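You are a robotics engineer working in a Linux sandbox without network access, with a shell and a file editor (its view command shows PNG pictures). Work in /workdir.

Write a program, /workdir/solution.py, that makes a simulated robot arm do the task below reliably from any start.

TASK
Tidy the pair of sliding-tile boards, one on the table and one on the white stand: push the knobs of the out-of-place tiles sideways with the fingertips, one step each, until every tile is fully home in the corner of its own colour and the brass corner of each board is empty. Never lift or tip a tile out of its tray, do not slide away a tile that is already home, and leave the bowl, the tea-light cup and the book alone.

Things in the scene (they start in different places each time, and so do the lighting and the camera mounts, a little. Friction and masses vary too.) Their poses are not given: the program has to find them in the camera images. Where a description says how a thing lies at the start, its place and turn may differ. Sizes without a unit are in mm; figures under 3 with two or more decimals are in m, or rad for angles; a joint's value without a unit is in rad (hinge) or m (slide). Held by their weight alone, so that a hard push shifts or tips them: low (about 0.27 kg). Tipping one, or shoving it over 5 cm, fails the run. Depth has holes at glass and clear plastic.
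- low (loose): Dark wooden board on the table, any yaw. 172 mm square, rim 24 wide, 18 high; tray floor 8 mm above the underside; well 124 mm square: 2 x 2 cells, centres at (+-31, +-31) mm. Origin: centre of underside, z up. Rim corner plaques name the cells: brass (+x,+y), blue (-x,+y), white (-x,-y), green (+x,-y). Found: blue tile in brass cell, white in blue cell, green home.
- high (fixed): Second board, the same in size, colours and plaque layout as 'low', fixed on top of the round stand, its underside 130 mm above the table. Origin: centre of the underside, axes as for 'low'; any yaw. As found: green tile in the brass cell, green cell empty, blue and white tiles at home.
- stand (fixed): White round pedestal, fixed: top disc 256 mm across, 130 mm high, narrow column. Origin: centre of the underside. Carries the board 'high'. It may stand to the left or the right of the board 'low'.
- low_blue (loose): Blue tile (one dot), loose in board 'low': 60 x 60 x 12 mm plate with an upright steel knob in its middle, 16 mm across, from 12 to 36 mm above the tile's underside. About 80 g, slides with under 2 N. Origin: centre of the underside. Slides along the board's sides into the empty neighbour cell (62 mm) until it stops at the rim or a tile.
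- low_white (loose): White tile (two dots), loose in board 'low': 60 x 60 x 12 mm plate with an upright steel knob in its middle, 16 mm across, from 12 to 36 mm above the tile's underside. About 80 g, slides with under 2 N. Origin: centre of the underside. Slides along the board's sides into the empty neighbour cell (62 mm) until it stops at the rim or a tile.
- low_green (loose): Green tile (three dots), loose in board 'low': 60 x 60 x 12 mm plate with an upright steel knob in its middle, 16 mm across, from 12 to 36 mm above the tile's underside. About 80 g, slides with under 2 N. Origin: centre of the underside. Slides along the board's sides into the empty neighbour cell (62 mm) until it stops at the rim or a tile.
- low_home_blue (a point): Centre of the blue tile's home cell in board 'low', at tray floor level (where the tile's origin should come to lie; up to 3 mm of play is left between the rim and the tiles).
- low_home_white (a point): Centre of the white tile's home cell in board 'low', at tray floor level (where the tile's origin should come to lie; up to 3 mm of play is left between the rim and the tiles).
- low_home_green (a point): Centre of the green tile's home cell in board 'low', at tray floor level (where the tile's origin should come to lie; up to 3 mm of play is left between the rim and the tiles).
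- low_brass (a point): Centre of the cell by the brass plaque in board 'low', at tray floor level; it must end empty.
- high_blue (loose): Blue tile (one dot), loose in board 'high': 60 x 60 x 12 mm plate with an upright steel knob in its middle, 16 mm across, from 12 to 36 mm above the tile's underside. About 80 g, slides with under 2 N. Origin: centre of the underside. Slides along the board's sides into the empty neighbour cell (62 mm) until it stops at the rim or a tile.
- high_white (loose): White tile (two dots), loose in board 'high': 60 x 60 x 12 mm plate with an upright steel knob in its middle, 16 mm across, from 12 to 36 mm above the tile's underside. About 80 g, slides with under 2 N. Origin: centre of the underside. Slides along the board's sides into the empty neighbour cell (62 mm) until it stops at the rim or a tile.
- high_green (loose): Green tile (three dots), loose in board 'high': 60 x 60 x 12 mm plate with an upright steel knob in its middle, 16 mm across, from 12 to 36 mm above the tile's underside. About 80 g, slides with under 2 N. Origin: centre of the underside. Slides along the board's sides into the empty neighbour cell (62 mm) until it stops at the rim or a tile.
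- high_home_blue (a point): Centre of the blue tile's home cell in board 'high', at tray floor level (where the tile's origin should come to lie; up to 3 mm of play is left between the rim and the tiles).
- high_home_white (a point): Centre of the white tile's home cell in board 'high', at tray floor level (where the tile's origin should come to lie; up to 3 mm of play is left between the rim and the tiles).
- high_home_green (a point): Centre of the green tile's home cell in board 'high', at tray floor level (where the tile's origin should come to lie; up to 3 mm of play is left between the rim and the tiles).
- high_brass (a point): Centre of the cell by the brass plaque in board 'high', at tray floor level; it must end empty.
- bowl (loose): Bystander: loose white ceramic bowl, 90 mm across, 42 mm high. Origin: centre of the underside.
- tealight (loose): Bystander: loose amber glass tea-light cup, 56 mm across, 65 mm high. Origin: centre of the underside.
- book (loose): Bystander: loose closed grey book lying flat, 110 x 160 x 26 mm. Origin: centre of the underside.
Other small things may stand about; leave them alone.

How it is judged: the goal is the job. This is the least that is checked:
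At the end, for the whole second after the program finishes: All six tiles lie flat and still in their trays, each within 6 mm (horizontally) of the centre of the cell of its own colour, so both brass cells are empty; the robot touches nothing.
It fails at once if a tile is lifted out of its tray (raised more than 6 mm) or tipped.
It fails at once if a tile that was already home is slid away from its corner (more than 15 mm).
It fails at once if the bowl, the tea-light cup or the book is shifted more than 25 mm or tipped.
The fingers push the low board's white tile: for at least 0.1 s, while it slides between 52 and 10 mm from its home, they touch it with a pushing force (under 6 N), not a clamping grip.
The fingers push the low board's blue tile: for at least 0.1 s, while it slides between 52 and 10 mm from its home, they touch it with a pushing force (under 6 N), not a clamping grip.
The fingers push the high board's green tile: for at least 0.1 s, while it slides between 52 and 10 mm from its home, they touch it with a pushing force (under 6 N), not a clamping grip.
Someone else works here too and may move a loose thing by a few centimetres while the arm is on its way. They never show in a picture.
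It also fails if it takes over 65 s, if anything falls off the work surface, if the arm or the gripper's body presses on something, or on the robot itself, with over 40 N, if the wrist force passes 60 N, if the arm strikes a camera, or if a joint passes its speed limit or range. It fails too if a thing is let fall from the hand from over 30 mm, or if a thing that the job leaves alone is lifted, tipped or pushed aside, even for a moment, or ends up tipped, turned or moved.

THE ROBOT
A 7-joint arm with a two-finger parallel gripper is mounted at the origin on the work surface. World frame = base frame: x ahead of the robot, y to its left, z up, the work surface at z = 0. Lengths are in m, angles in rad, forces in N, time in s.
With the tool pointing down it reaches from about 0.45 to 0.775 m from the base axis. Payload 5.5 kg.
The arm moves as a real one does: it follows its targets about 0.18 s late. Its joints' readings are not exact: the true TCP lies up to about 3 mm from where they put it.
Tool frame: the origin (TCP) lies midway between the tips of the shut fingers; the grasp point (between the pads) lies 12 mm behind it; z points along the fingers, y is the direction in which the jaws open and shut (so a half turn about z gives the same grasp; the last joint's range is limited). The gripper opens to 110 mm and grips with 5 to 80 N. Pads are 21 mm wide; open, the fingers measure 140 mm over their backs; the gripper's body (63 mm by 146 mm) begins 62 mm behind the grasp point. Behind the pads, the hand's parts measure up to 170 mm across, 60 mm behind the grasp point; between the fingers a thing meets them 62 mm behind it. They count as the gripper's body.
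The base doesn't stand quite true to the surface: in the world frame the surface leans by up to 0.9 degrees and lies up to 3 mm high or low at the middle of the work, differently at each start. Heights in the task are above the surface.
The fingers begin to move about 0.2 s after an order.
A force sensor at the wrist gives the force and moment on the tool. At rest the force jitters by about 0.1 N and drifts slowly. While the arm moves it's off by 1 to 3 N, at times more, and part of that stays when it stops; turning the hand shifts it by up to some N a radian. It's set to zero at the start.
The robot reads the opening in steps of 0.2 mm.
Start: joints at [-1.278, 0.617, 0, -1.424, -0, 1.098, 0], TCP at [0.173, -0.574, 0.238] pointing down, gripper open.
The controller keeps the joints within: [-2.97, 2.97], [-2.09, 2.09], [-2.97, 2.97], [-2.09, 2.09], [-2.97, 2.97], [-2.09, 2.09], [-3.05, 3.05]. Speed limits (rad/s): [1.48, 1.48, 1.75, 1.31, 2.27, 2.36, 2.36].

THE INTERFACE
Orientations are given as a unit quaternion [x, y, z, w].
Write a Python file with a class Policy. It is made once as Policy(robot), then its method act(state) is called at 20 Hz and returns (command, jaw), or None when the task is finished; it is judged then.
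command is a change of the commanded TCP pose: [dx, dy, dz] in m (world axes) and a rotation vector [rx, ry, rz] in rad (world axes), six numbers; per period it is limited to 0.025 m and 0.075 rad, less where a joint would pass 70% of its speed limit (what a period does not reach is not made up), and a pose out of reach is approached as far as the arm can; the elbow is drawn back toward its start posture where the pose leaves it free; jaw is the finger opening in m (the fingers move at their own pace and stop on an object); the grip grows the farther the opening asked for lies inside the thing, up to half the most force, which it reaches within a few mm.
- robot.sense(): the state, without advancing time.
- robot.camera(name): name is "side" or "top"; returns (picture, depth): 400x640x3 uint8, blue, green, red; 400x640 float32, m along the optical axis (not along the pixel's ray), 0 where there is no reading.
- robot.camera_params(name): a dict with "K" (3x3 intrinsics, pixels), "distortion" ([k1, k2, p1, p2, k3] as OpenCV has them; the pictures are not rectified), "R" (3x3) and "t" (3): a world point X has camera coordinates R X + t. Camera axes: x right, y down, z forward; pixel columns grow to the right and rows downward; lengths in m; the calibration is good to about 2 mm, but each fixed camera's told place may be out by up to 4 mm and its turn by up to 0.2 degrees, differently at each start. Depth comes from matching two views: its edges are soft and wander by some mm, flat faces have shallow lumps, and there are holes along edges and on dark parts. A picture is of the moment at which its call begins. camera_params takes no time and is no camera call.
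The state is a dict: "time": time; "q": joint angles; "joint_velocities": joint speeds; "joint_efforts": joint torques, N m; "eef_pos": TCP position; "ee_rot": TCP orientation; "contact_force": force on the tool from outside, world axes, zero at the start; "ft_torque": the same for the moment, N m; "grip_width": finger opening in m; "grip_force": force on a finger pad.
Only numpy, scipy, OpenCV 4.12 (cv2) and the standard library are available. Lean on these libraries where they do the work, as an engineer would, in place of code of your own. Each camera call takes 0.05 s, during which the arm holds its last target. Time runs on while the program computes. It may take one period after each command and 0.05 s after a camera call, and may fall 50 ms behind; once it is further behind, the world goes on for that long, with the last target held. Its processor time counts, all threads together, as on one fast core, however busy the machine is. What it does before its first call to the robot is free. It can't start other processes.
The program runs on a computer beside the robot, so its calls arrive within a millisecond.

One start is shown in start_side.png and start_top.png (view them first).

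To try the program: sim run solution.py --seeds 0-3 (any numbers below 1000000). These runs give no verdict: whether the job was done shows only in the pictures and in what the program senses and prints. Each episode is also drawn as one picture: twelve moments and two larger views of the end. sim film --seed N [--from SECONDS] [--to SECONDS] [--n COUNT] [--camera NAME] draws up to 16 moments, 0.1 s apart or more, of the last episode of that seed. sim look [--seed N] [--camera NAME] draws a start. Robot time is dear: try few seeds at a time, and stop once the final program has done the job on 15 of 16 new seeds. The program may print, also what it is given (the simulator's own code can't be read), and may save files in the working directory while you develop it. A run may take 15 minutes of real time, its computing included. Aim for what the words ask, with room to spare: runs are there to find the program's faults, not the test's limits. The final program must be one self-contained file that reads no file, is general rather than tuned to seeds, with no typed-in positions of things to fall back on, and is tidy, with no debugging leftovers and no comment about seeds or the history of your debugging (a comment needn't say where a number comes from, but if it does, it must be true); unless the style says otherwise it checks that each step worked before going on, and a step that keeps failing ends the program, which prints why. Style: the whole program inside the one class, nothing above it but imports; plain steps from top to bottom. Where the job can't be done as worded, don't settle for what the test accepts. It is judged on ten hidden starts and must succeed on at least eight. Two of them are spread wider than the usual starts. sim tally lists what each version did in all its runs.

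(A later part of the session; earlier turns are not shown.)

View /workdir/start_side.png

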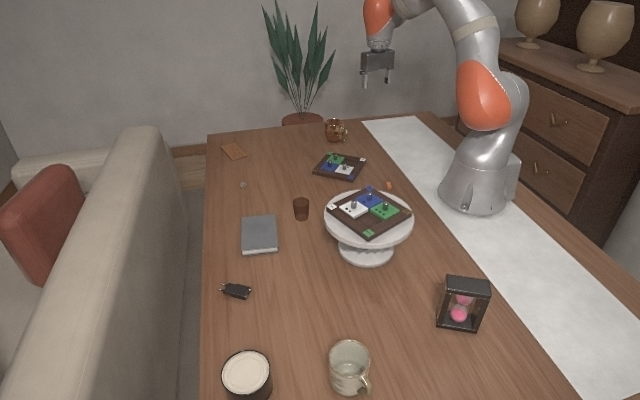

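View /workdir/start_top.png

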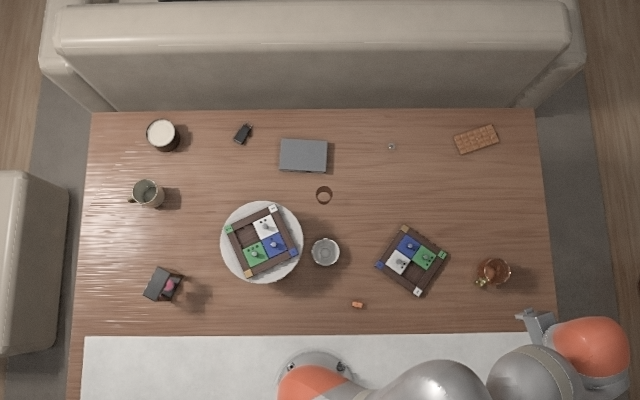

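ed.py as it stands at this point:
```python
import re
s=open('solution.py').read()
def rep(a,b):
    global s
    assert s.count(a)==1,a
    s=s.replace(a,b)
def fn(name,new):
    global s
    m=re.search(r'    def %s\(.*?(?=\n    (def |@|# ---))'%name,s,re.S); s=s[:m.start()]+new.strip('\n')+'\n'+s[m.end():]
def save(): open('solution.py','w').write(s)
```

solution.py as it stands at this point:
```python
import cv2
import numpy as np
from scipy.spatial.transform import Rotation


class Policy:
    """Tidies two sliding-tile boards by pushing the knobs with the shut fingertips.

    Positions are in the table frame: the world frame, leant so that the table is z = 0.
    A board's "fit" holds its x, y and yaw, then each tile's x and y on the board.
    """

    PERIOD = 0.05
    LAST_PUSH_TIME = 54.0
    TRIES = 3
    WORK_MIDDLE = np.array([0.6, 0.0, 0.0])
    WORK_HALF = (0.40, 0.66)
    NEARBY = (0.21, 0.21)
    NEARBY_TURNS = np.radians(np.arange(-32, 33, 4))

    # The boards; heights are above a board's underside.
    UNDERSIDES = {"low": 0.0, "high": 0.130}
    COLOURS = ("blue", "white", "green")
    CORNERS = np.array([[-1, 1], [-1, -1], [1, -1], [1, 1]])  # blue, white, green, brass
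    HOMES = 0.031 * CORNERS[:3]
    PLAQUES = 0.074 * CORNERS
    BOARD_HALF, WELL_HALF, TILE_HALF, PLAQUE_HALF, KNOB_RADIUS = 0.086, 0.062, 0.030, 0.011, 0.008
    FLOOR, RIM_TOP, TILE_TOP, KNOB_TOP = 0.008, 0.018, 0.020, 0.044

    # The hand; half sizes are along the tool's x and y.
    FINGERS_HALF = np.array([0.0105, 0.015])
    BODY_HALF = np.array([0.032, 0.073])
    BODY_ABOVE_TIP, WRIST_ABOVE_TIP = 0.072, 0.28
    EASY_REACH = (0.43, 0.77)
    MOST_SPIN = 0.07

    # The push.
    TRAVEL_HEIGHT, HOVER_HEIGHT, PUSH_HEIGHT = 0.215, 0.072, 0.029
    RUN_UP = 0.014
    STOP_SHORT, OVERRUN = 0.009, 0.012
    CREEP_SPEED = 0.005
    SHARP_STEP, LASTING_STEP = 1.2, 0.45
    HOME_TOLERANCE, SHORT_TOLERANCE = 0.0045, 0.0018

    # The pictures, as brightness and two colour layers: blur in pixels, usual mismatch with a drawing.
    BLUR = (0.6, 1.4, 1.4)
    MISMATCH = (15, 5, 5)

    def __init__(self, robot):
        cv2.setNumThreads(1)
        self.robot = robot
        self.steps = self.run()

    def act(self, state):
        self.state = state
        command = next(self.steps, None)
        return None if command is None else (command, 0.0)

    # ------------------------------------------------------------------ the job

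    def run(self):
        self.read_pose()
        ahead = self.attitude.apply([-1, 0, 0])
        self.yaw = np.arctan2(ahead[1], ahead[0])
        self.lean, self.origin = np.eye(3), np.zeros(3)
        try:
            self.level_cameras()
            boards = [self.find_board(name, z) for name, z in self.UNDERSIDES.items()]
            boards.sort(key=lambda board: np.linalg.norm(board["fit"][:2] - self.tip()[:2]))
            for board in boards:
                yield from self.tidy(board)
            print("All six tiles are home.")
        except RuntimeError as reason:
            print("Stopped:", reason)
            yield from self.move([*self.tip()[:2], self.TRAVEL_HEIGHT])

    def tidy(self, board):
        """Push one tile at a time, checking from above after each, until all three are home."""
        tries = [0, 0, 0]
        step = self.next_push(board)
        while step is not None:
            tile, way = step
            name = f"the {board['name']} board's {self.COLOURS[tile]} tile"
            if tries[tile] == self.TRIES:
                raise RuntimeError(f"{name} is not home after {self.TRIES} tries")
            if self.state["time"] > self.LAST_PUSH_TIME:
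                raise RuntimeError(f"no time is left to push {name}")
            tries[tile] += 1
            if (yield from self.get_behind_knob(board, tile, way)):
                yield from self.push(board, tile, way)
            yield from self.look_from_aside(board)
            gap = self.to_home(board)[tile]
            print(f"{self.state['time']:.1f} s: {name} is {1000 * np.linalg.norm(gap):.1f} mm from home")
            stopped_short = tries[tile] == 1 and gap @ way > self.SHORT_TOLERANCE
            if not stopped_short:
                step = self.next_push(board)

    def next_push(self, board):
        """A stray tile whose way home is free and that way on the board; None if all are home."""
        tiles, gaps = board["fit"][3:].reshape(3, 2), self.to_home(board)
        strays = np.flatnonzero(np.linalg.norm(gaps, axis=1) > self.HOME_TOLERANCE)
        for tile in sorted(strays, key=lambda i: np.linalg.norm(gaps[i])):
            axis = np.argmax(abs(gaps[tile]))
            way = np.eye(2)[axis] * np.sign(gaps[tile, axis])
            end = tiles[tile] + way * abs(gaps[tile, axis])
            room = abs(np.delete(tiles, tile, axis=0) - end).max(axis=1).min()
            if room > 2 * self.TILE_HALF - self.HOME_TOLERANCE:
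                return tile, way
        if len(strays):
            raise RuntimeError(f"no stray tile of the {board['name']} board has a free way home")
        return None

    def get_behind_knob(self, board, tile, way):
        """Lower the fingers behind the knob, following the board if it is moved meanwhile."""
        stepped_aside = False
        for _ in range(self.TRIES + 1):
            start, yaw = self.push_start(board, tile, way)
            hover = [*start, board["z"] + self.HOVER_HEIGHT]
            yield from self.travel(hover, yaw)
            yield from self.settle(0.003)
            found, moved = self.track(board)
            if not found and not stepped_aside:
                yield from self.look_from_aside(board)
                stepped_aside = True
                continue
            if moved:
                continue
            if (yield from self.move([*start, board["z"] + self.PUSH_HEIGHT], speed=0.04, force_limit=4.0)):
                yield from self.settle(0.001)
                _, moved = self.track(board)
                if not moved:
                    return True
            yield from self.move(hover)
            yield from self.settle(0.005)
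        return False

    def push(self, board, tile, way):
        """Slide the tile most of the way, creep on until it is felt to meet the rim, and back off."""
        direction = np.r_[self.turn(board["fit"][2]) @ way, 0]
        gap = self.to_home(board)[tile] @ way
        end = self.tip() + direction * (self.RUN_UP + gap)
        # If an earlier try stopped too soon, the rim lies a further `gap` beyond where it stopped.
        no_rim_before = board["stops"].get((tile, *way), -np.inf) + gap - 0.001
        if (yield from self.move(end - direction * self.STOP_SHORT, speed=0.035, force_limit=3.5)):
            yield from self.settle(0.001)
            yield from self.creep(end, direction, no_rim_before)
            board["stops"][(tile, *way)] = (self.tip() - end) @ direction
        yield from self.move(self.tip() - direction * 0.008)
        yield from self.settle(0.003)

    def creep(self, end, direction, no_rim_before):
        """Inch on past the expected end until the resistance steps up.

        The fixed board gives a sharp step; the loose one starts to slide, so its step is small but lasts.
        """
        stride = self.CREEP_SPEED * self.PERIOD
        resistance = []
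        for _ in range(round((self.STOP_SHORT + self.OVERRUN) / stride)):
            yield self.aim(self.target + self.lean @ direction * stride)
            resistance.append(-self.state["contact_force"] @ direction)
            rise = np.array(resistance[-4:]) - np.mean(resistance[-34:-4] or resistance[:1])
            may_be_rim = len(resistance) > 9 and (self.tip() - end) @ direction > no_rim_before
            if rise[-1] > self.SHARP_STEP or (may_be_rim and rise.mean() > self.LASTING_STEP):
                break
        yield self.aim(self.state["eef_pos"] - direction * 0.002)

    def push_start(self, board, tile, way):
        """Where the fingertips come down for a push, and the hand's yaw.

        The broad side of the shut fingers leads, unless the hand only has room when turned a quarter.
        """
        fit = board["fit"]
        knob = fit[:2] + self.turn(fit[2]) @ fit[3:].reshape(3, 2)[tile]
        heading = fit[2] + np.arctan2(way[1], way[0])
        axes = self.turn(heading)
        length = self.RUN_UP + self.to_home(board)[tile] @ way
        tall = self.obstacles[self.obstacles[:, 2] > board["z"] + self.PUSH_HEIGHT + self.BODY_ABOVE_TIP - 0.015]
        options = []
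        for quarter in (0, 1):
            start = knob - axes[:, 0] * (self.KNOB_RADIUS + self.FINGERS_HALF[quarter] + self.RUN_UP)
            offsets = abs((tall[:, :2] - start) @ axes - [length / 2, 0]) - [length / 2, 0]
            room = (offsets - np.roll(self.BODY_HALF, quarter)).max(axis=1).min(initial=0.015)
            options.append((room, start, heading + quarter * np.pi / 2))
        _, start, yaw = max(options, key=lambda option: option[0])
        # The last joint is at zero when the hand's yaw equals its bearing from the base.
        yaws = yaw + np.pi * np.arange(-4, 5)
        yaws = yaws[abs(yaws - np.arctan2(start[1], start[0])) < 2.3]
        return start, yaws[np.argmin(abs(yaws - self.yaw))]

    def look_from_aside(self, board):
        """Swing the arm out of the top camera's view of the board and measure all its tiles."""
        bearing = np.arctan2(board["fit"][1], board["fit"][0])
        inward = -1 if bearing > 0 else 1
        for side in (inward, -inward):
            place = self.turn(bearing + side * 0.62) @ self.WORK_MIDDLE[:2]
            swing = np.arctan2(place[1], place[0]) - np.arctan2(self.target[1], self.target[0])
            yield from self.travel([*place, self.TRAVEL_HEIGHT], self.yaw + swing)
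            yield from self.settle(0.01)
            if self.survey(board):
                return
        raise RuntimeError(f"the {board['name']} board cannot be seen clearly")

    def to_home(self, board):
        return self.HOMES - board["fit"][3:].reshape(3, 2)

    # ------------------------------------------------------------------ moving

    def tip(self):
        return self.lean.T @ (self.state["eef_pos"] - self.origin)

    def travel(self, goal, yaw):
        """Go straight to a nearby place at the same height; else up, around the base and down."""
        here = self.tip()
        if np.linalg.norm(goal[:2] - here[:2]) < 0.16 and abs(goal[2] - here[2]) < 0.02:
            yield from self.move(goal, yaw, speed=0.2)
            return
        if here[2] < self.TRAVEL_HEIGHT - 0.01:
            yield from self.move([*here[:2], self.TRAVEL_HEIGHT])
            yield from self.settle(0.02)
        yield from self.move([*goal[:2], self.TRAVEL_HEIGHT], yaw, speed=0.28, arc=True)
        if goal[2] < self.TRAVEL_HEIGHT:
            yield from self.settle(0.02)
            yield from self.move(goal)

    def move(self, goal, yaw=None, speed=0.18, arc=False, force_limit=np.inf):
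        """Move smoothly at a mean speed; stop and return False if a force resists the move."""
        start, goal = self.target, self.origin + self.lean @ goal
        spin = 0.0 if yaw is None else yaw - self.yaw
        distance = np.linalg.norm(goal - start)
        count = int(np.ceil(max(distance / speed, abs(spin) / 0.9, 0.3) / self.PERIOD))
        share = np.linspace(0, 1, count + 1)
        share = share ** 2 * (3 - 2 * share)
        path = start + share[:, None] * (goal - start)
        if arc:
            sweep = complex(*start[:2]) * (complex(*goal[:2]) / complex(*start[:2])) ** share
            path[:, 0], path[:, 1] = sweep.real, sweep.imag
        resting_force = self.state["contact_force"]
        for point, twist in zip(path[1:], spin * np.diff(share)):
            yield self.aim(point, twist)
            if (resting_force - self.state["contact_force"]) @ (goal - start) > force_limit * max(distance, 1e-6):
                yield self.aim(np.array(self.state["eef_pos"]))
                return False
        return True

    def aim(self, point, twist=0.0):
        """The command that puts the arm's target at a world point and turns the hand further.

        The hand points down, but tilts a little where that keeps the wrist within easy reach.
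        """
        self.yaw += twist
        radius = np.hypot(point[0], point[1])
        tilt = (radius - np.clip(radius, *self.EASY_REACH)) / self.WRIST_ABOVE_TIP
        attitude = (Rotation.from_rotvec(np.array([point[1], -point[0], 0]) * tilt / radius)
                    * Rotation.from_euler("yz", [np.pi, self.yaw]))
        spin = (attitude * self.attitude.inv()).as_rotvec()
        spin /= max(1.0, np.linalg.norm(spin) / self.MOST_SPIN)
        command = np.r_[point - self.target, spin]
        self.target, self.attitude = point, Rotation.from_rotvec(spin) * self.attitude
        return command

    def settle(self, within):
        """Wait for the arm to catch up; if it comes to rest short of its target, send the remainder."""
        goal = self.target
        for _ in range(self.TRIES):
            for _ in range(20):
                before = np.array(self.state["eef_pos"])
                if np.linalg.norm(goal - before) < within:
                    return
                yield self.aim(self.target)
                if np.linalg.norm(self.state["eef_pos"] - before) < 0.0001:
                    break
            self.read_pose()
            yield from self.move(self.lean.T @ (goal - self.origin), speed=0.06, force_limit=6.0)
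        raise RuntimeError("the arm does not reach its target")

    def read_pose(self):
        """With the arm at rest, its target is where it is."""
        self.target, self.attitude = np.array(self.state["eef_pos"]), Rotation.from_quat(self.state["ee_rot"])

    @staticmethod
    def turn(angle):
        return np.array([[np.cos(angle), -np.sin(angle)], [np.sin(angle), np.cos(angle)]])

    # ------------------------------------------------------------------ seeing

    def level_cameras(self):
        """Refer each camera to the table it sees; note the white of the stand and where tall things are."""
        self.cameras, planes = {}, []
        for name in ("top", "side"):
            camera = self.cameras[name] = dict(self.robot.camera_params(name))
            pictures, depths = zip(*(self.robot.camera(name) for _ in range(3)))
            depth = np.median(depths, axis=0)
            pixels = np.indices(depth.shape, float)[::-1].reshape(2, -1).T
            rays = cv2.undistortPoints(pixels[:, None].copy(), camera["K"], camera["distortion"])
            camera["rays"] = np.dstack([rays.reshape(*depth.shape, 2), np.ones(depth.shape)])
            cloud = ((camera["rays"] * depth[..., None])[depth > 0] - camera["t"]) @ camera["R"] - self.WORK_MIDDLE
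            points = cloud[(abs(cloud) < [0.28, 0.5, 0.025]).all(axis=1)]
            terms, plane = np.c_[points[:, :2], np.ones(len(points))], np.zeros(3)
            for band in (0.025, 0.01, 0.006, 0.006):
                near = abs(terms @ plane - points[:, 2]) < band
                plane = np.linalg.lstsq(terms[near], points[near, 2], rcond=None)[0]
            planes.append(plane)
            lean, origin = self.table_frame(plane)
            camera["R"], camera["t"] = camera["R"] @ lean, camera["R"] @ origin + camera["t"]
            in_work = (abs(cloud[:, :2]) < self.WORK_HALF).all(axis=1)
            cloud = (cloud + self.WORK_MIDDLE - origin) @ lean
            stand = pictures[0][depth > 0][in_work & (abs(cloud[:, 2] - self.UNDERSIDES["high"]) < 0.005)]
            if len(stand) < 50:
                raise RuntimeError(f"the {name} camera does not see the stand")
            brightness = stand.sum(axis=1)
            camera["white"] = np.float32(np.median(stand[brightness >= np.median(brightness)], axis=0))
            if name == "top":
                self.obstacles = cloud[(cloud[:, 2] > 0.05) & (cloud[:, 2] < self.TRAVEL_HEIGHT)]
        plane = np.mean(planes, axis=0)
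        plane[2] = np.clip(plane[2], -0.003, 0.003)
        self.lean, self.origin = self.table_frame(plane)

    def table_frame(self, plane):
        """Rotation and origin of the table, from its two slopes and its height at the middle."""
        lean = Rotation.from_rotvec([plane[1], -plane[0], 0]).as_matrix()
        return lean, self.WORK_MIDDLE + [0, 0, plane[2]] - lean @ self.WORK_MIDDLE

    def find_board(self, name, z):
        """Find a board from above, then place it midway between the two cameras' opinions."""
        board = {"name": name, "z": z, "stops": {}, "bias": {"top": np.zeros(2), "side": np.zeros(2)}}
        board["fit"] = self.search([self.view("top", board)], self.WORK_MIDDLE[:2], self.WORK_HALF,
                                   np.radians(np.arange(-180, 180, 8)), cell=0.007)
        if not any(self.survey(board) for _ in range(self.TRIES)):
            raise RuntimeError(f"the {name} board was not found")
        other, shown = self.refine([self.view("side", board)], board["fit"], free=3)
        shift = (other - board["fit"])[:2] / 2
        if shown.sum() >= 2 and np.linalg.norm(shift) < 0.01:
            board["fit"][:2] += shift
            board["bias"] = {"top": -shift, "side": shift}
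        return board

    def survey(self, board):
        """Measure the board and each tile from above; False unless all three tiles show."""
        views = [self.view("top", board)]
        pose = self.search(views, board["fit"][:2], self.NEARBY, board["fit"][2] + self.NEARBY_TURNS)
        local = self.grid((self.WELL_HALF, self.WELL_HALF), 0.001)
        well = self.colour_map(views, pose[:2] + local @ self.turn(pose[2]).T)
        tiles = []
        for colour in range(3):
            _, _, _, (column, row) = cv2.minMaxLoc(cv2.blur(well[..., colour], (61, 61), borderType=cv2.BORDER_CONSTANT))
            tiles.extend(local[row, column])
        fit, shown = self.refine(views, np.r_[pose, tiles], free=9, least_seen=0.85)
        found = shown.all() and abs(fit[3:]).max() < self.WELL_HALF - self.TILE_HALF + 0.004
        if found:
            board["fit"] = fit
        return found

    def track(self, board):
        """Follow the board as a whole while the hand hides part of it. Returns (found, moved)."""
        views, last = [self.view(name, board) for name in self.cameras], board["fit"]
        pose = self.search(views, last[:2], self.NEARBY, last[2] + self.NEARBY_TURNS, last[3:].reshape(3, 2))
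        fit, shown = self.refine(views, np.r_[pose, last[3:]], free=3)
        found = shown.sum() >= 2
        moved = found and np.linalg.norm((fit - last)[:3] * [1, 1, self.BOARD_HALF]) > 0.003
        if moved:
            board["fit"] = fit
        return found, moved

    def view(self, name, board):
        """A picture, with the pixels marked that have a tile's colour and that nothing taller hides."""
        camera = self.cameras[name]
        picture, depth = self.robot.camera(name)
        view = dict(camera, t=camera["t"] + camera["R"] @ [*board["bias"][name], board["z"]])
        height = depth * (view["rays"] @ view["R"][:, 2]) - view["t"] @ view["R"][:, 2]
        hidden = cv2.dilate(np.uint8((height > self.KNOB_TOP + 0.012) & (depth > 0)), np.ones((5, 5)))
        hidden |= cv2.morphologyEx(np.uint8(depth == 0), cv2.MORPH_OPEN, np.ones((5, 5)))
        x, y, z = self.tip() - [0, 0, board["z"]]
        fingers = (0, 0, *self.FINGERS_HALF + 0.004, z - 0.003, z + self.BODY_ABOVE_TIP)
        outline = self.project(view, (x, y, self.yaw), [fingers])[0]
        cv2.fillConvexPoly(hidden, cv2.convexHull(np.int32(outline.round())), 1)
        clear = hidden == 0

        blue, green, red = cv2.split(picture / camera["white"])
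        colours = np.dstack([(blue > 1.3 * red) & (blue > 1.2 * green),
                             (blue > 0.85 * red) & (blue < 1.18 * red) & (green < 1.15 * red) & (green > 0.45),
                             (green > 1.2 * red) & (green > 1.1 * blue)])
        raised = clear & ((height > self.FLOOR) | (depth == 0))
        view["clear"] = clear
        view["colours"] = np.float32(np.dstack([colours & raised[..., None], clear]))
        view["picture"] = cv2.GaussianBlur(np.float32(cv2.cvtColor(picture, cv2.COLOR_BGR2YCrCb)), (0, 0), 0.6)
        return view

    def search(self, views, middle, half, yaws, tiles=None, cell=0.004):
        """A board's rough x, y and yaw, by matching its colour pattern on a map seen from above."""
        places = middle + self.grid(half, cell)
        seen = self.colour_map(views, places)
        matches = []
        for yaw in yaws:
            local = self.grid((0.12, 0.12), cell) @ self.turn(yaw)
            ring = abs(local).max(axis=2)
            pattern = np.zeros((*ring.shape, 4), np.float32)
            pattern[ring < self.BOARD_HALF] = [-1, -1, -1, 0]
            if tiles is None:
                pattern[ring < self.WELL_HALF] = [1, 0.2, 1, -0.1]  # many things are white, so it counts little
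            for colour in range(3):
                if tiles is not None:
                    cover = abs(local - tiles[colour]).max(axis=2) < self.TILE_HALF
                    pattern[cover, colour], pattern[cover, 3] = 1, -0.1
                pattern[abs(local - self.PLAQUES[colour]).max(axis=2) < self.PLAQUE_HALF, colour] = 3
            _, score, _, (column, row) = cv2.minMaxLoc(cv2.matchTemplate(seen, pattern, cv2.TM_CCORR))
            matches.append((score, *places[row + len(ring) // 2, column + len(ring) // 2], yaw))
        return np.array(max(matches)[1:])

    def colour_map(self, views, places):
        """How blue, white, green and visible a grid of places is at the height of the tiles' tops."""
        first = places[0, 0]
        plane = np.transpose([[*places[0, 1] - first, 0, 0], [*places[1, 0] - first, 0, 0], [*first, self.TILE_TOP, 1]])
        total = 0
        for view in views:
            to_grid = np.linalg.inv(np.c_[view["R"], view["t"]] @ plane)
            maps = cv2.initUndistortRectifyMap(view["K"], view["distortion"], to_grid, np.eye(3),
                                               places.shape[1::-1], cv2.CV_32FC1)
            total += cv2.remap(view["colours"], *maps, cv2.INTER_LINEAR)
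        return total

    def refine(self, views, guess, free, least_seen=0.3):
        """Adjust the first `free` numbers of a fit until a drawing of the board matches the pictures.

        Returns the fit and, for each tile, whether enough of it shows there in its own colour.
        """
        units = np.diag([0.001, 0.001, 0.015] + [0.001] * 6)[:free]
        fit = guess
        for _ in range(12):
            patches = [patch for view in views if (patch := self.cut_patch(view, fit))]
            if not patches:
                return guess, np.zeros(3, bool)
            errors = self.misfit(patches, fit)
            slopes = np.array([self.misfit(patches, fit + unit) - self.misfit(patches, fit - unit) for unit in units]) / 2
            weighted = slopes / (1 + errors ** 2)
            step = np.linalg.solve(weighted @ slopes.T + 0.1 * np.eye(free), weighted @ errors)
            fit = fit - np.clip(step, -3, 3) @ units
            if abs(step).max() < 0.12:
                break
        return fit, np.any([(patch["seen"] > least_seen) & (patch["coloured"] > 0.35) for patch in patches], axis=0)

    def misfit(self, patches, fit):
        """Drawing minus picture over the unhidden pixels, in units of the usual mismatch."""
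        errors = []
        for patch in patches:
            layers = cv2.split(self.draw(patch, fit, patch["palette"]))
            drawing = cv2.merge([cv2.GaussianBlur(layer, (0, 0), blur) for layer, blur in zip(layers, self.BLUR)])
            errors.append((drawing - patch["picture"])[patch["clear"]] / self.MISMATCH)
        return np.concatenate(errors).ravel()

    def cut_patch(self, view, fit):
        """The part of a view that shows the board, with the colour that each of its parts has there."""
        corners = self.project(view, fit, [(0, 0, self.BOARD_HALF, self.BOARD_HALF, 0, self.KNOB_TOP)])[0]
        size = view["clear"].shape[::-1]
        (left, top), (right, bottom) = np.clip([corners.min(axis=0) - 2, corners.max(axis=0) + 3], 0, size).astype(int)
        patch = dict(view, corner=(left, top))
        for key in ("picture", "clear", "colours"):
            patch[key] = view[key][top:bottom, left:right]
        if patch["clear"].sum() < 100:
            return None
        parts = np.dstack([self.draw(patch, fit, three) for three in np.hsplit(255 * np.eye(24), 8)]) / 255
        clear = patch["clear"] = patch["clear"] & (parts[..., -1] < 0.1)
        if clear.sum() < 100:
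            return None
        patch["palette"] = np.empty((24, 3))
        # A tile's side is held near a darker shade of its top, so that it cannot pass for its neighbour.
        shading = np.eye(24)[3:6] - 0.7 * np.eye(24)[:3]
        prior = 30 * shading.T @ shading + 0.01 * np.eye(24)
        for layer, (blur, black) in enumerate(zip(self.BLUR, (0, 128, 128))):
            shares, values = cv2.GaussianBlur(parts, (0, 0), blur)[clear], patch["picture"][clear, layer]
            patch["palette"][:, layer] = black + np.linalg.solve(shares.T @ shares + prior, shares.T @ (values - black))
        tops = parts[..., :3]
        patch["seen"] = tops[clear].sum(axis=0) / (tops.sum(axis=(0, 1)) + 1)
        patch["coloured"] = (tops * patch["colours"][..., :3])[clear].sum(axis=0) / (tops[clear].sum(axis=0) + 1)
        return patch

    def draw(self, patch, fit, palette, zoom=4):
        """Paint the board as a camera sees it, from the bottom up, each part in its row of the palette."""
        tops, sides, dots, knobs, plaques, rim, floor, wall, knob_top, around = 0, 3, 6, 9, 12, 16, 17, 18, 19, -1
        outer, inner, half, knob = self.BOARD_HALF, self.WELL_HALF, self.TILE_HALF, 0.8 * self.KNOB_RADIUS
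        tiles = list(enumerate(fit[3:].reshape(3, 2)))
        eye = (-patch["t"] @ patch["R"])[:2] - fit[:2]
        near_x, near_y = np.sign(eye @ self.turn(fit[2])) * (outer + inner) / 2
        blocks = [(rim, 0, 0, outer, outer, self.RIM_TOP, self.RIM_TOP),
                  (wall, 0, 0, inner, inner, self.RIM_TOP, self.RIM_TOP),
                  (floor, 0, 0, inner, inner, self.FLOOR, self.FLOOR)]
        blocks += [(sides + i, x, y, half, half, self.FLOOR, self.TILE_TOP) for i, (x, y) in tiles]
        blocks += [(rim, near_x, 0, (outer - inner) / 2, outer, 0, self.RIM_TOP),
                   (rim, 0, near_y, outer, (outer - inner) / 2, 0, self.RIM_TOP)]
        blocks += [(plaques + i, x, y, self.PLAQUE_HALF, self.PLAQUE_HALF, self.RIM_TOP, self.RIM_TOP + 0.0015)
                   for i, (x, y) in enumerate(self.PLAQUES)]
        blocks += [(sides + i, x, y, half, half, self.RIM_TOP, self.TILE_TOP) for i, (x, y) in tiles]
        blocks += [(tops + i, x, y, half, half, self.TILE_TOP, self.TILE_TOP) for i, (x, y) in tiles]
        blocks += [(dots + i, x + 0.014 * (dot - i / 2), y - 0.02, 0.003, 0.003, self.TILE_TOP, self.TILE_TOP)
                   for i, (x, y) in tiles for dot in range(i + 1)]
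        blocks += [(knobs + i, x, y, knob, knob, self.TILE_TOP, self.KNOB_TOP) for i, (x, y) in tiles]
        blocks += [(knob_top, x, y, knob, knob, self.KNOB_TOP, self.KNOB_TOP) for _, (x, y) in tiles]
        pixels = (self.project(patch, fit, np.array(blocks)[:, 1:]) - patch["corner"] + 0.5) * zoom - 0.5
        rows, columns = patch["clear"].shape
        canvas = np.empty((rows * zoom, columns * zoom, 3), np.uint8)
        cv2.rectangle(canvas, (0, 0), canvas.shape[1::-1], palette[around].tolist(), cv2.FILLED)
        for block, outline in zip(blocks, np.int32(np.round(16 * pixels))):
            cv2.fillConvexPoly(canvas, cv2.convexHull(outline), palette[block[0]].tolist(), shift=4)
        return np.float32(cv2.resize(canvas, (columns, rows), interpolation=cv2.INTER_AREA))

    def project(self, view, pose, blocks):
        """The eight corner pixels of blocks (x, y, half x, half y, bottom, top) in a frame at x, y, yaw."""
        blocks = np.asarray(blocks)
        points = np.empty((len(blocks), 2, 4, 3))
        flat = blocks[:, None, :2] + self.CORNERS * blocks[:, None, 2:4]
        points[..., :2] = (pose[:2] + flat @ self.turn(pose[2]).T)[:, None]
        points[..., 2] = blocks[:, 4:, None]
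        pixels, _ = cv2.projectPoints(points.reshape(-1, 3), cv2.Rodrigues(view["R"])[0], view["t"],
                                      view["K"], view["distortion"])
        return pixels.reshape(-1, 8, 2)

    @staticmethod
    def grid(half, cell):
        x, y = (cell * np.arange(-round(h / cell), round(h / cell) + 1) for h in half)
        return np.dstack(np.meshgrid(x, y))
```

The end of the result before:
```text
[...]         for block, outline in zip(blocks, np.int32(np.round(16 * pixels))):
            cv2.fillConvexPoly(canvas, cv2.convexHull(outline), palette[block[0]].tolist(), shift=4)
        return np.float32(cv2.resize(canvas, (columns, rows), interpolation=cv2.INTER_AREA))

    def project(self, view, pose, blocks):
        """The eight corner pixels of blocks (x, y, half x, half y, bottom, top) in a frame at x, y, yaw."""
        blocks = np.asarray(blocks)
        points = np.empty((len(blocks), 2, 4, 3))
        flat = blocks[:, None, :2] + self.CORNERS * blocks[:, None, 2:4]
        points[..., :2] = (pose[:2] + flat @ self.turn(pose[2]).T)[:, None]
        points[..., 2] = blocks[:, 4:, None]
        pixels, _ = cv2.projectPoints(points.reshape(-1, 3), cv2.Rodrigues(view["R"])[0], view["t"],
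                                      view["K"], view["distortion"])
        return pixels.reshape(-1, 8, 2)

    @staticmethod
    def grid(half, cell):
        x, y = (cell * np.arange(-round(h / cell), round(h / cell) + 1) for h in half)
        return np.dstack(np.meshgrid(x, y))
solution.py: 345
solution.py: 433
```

```bash
cd /workdir; cat > e9.py <<'E'
from ed import *
rep('''            _, _, _, (column, row) = cv2.minMaxLoc(cv2.blur(well[..., colour], (61, 61), borderType=cv2.BORDER_CONSTANT))
''','''            cover = cv2.blur(well[..., colour], (61, 61), borderType=cv2.BORDER_CONSTANT)
            column, row = cv2.minMaxLoc(cover)[3]
''')
rep("self.misfit(patches, fit - unit) for unit in units])","self.misfit(patches, fit - unit)\n                               for unit in units])")
rep("54.0\n    TRIES = 3\n","53.0\n    TRIES = 3\n\n    # Where to search: the whole work area at first, then around a board's last pose.\n")
rep("    EASY_REACH = (0.43, 0.77)\n    MOST_SPIN = 0.07\n","    EASY_REACH = (0.43, 0.77)  # the wrist's distance from the base axis\n    MOST_SPIN = 0.07  # rad per period\n")
rep("RUN_UP = 0.014\n","RUN_UP = 0.014  # gap to the knob as the fingers come down\n")
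rep("0.009, 0.012\n","0.009, 0.012  # the creep spans this much before and after the expected end\n")
rep("1.2, 0.45\n","1.2, 0.45  # rises in force that mark the rim, N\n")
rep("    HOME_TOLERANCE, SHORT_TOLERANCE = 0.0045, 0.0018\n","    HOME_TOLERANCE = 0.0045\n    SHORT_TOLERANCE = 0.0018  # a first push that ends further short than this is repeated\n")
rep('''            yield from self.look_from_aside(board)
            gap = self.to_home(board)[tile]
            print(f"{self.state['time']:.1f} s: {name} is {1000 * np.linalg.norm(gap):.1f} mm from home")
''','''            place = board["fit"][:2].copy()
            yield from self.look_from_aside(board)
            gap = self.to_home(board)[tile]
            print(f"{self.state['time']:.1f} s: {name} is {1000 * np.linalg.norm(gap):.1f} mm from home; "
                  f"the board shifted {1000 * np.linalg.norm(board['fit'][:2] - place):.1f} mm")
''')
save()
E
python3 e9.py; sim run solution.py --seeds 100-107
```

```text
seed 100: ran (35.42 s, 0.87 s of it while the program computed)
  peaks (forces smoothed over 0.04 s; joint_speed as a share of its limit): {'wrist_N': 2.98, 'joint_speed': 0.69}
  printed:
    13.1 s: the low board's white tile is 1.0 mm from home; the board shifted 0.6 mm
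    24.6 s: the low board's blue tile is 0.4 mm from home; the board shifted 1.1 mm
    34.0 s: the high board's green tile is 1.9 mm from home; the board shifted 0.1 mm
    All six tiles are home.
seed 101: ran (35.92 s, 1.22 s of it while the program computed)
  peaks (forces smoothed over 0.04 s; joint_speed as a share of its limit): {'wrist_N': 3.89, 'joint_speed': 0.68}
  printed:
    11.2 s: the high board's green tile is 1.0 mm from home; the board shifted 0.7 mm
    22.8 s: the low board's white tile is 0.5 mm from home; the board shifted 0.7 mm
    34.4 s: the low board's blue tile is 1.5 mm from home; the board shifted 0.5 mm
    All six tiles are home.
seed 102: ran (35.43 s, 1.52 s of it while the program computed)
  peaks (forces smoothed over 0.04 s; joint_speed as a share of its limit): {'wrist_N': 3.92, 'joint_speed': 0.69}
  printed:
    12.6 s: the low board's white tile is 0.6 mm from home; the board shifted 1.0 mm
    24.7 s: the low board's blue tile is 1.6 mm from home; the board shifted 0.5 mm
    34.0 s: the high board's green tile is 0.9 mm from home; the board shifted 0.4 mm
    All six tiles are home.
seed 103: ran (37.63 s, 1.28 s of it while the program computed)
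  peaks (forces smoothed over 0.04 s; joint_speed as a share of its limit): {'wrist_N': 3.61, 'joint_speed': 0.62}
  printed:
    11.4 s: the high board's green tile is 1.8 mm from home; the board shifted 0.2 mm
    23.1 s: the low board's white tile is 1.1 mm from home; the board shifted 0.4 mm
    36.2 s: the low board's blue tile is 0.3 mm from home; the board shifted 1.0 mm
    All six tiles are home.
seed 104: ran (32.86 s, 0.91 s of it while the program computed)
  peaks (forces smoothed over 0.04 s; joint_speed as a share of its limit): {'wrist_N': 2.93, 'joint_speed': 0.69}
  printed:
    12.0 s: the low board's white tile is 1.1 mm from home; the board shifted 0.5 mm
    23.1 s: the low board's blue tile is 1.7 mm from home; the board shifted 0.7 mm
    31.4 s: the high board's green tile is 1.8 mm from home; the board shifted 0.5 mm
    All six tiles are home.
seed 105: ran (3.29 s, 1.04 s of it while the program computed)
  peaks (forces smoothed over 0.04 s; joint_speed as a share of its limit): {'wrist_N': 1.03, 'joint_speed': 0.06}
  printed:
    Stopped: the high board was not found
seed 106: ran (37.4 s, 1.5 s of it while the program computed)
  peaks (forces smoothed over 0.04 s; joint_speed as a share of its limit): {'wrist_N': 5.38, 'joint_speed': 0.69}
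  printed:
    11.8 s: the high board's green tile is 3.1 mm from home; the board shifted 0.8 mm
    23.8 s: the low board's white tile is 0.9 mm from home; the board shifted 1.0 mm
    35.9 s: the low board's blue tile is 0.1 mm from home; the board shifted 1.3 mm
    All six tiles are home.
seed 107: ran (35.69 s, 0.84 s of it while the program computed)
  peaks (forces smoothed over 0.04 s; joint_speed as a share of its limit): {'wrist_N': 3.0, 'joint_speed': 0.69}
  printed:
    13.4 s: the low board's white tile is 1.8 mm from home; the board shifted 0.4 mm
    25.1 s: the low board's blue tile is 0.9 mm from home; the board shifted 0.5 mm
    34.3 s: the high board's green tile is 2.4 mm from home; the board shifted 0.2 mm
    All six tiles are home.
seed 100 drawn, picture: /workdir/pics/film_35_100.png
seed 101 drawn, picture: /workdir/pics/film_35_101.png
seed 102 drawn, picture: /workdir/pics/film_35_102.png
seed 103 drawn, picture: /workdir/pics/film_35_103.png
seed 104 drawn, picture: /workdir/pics/film_35_104.png
seed 105 drawn, picture: /workdir/pics/film_35_105.png
seed 106 drawn, picture: /workdir/pics/film_35_106.png
seed 107 drawn, picture: /workdir/pics/film_35_107.png
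8 run
```

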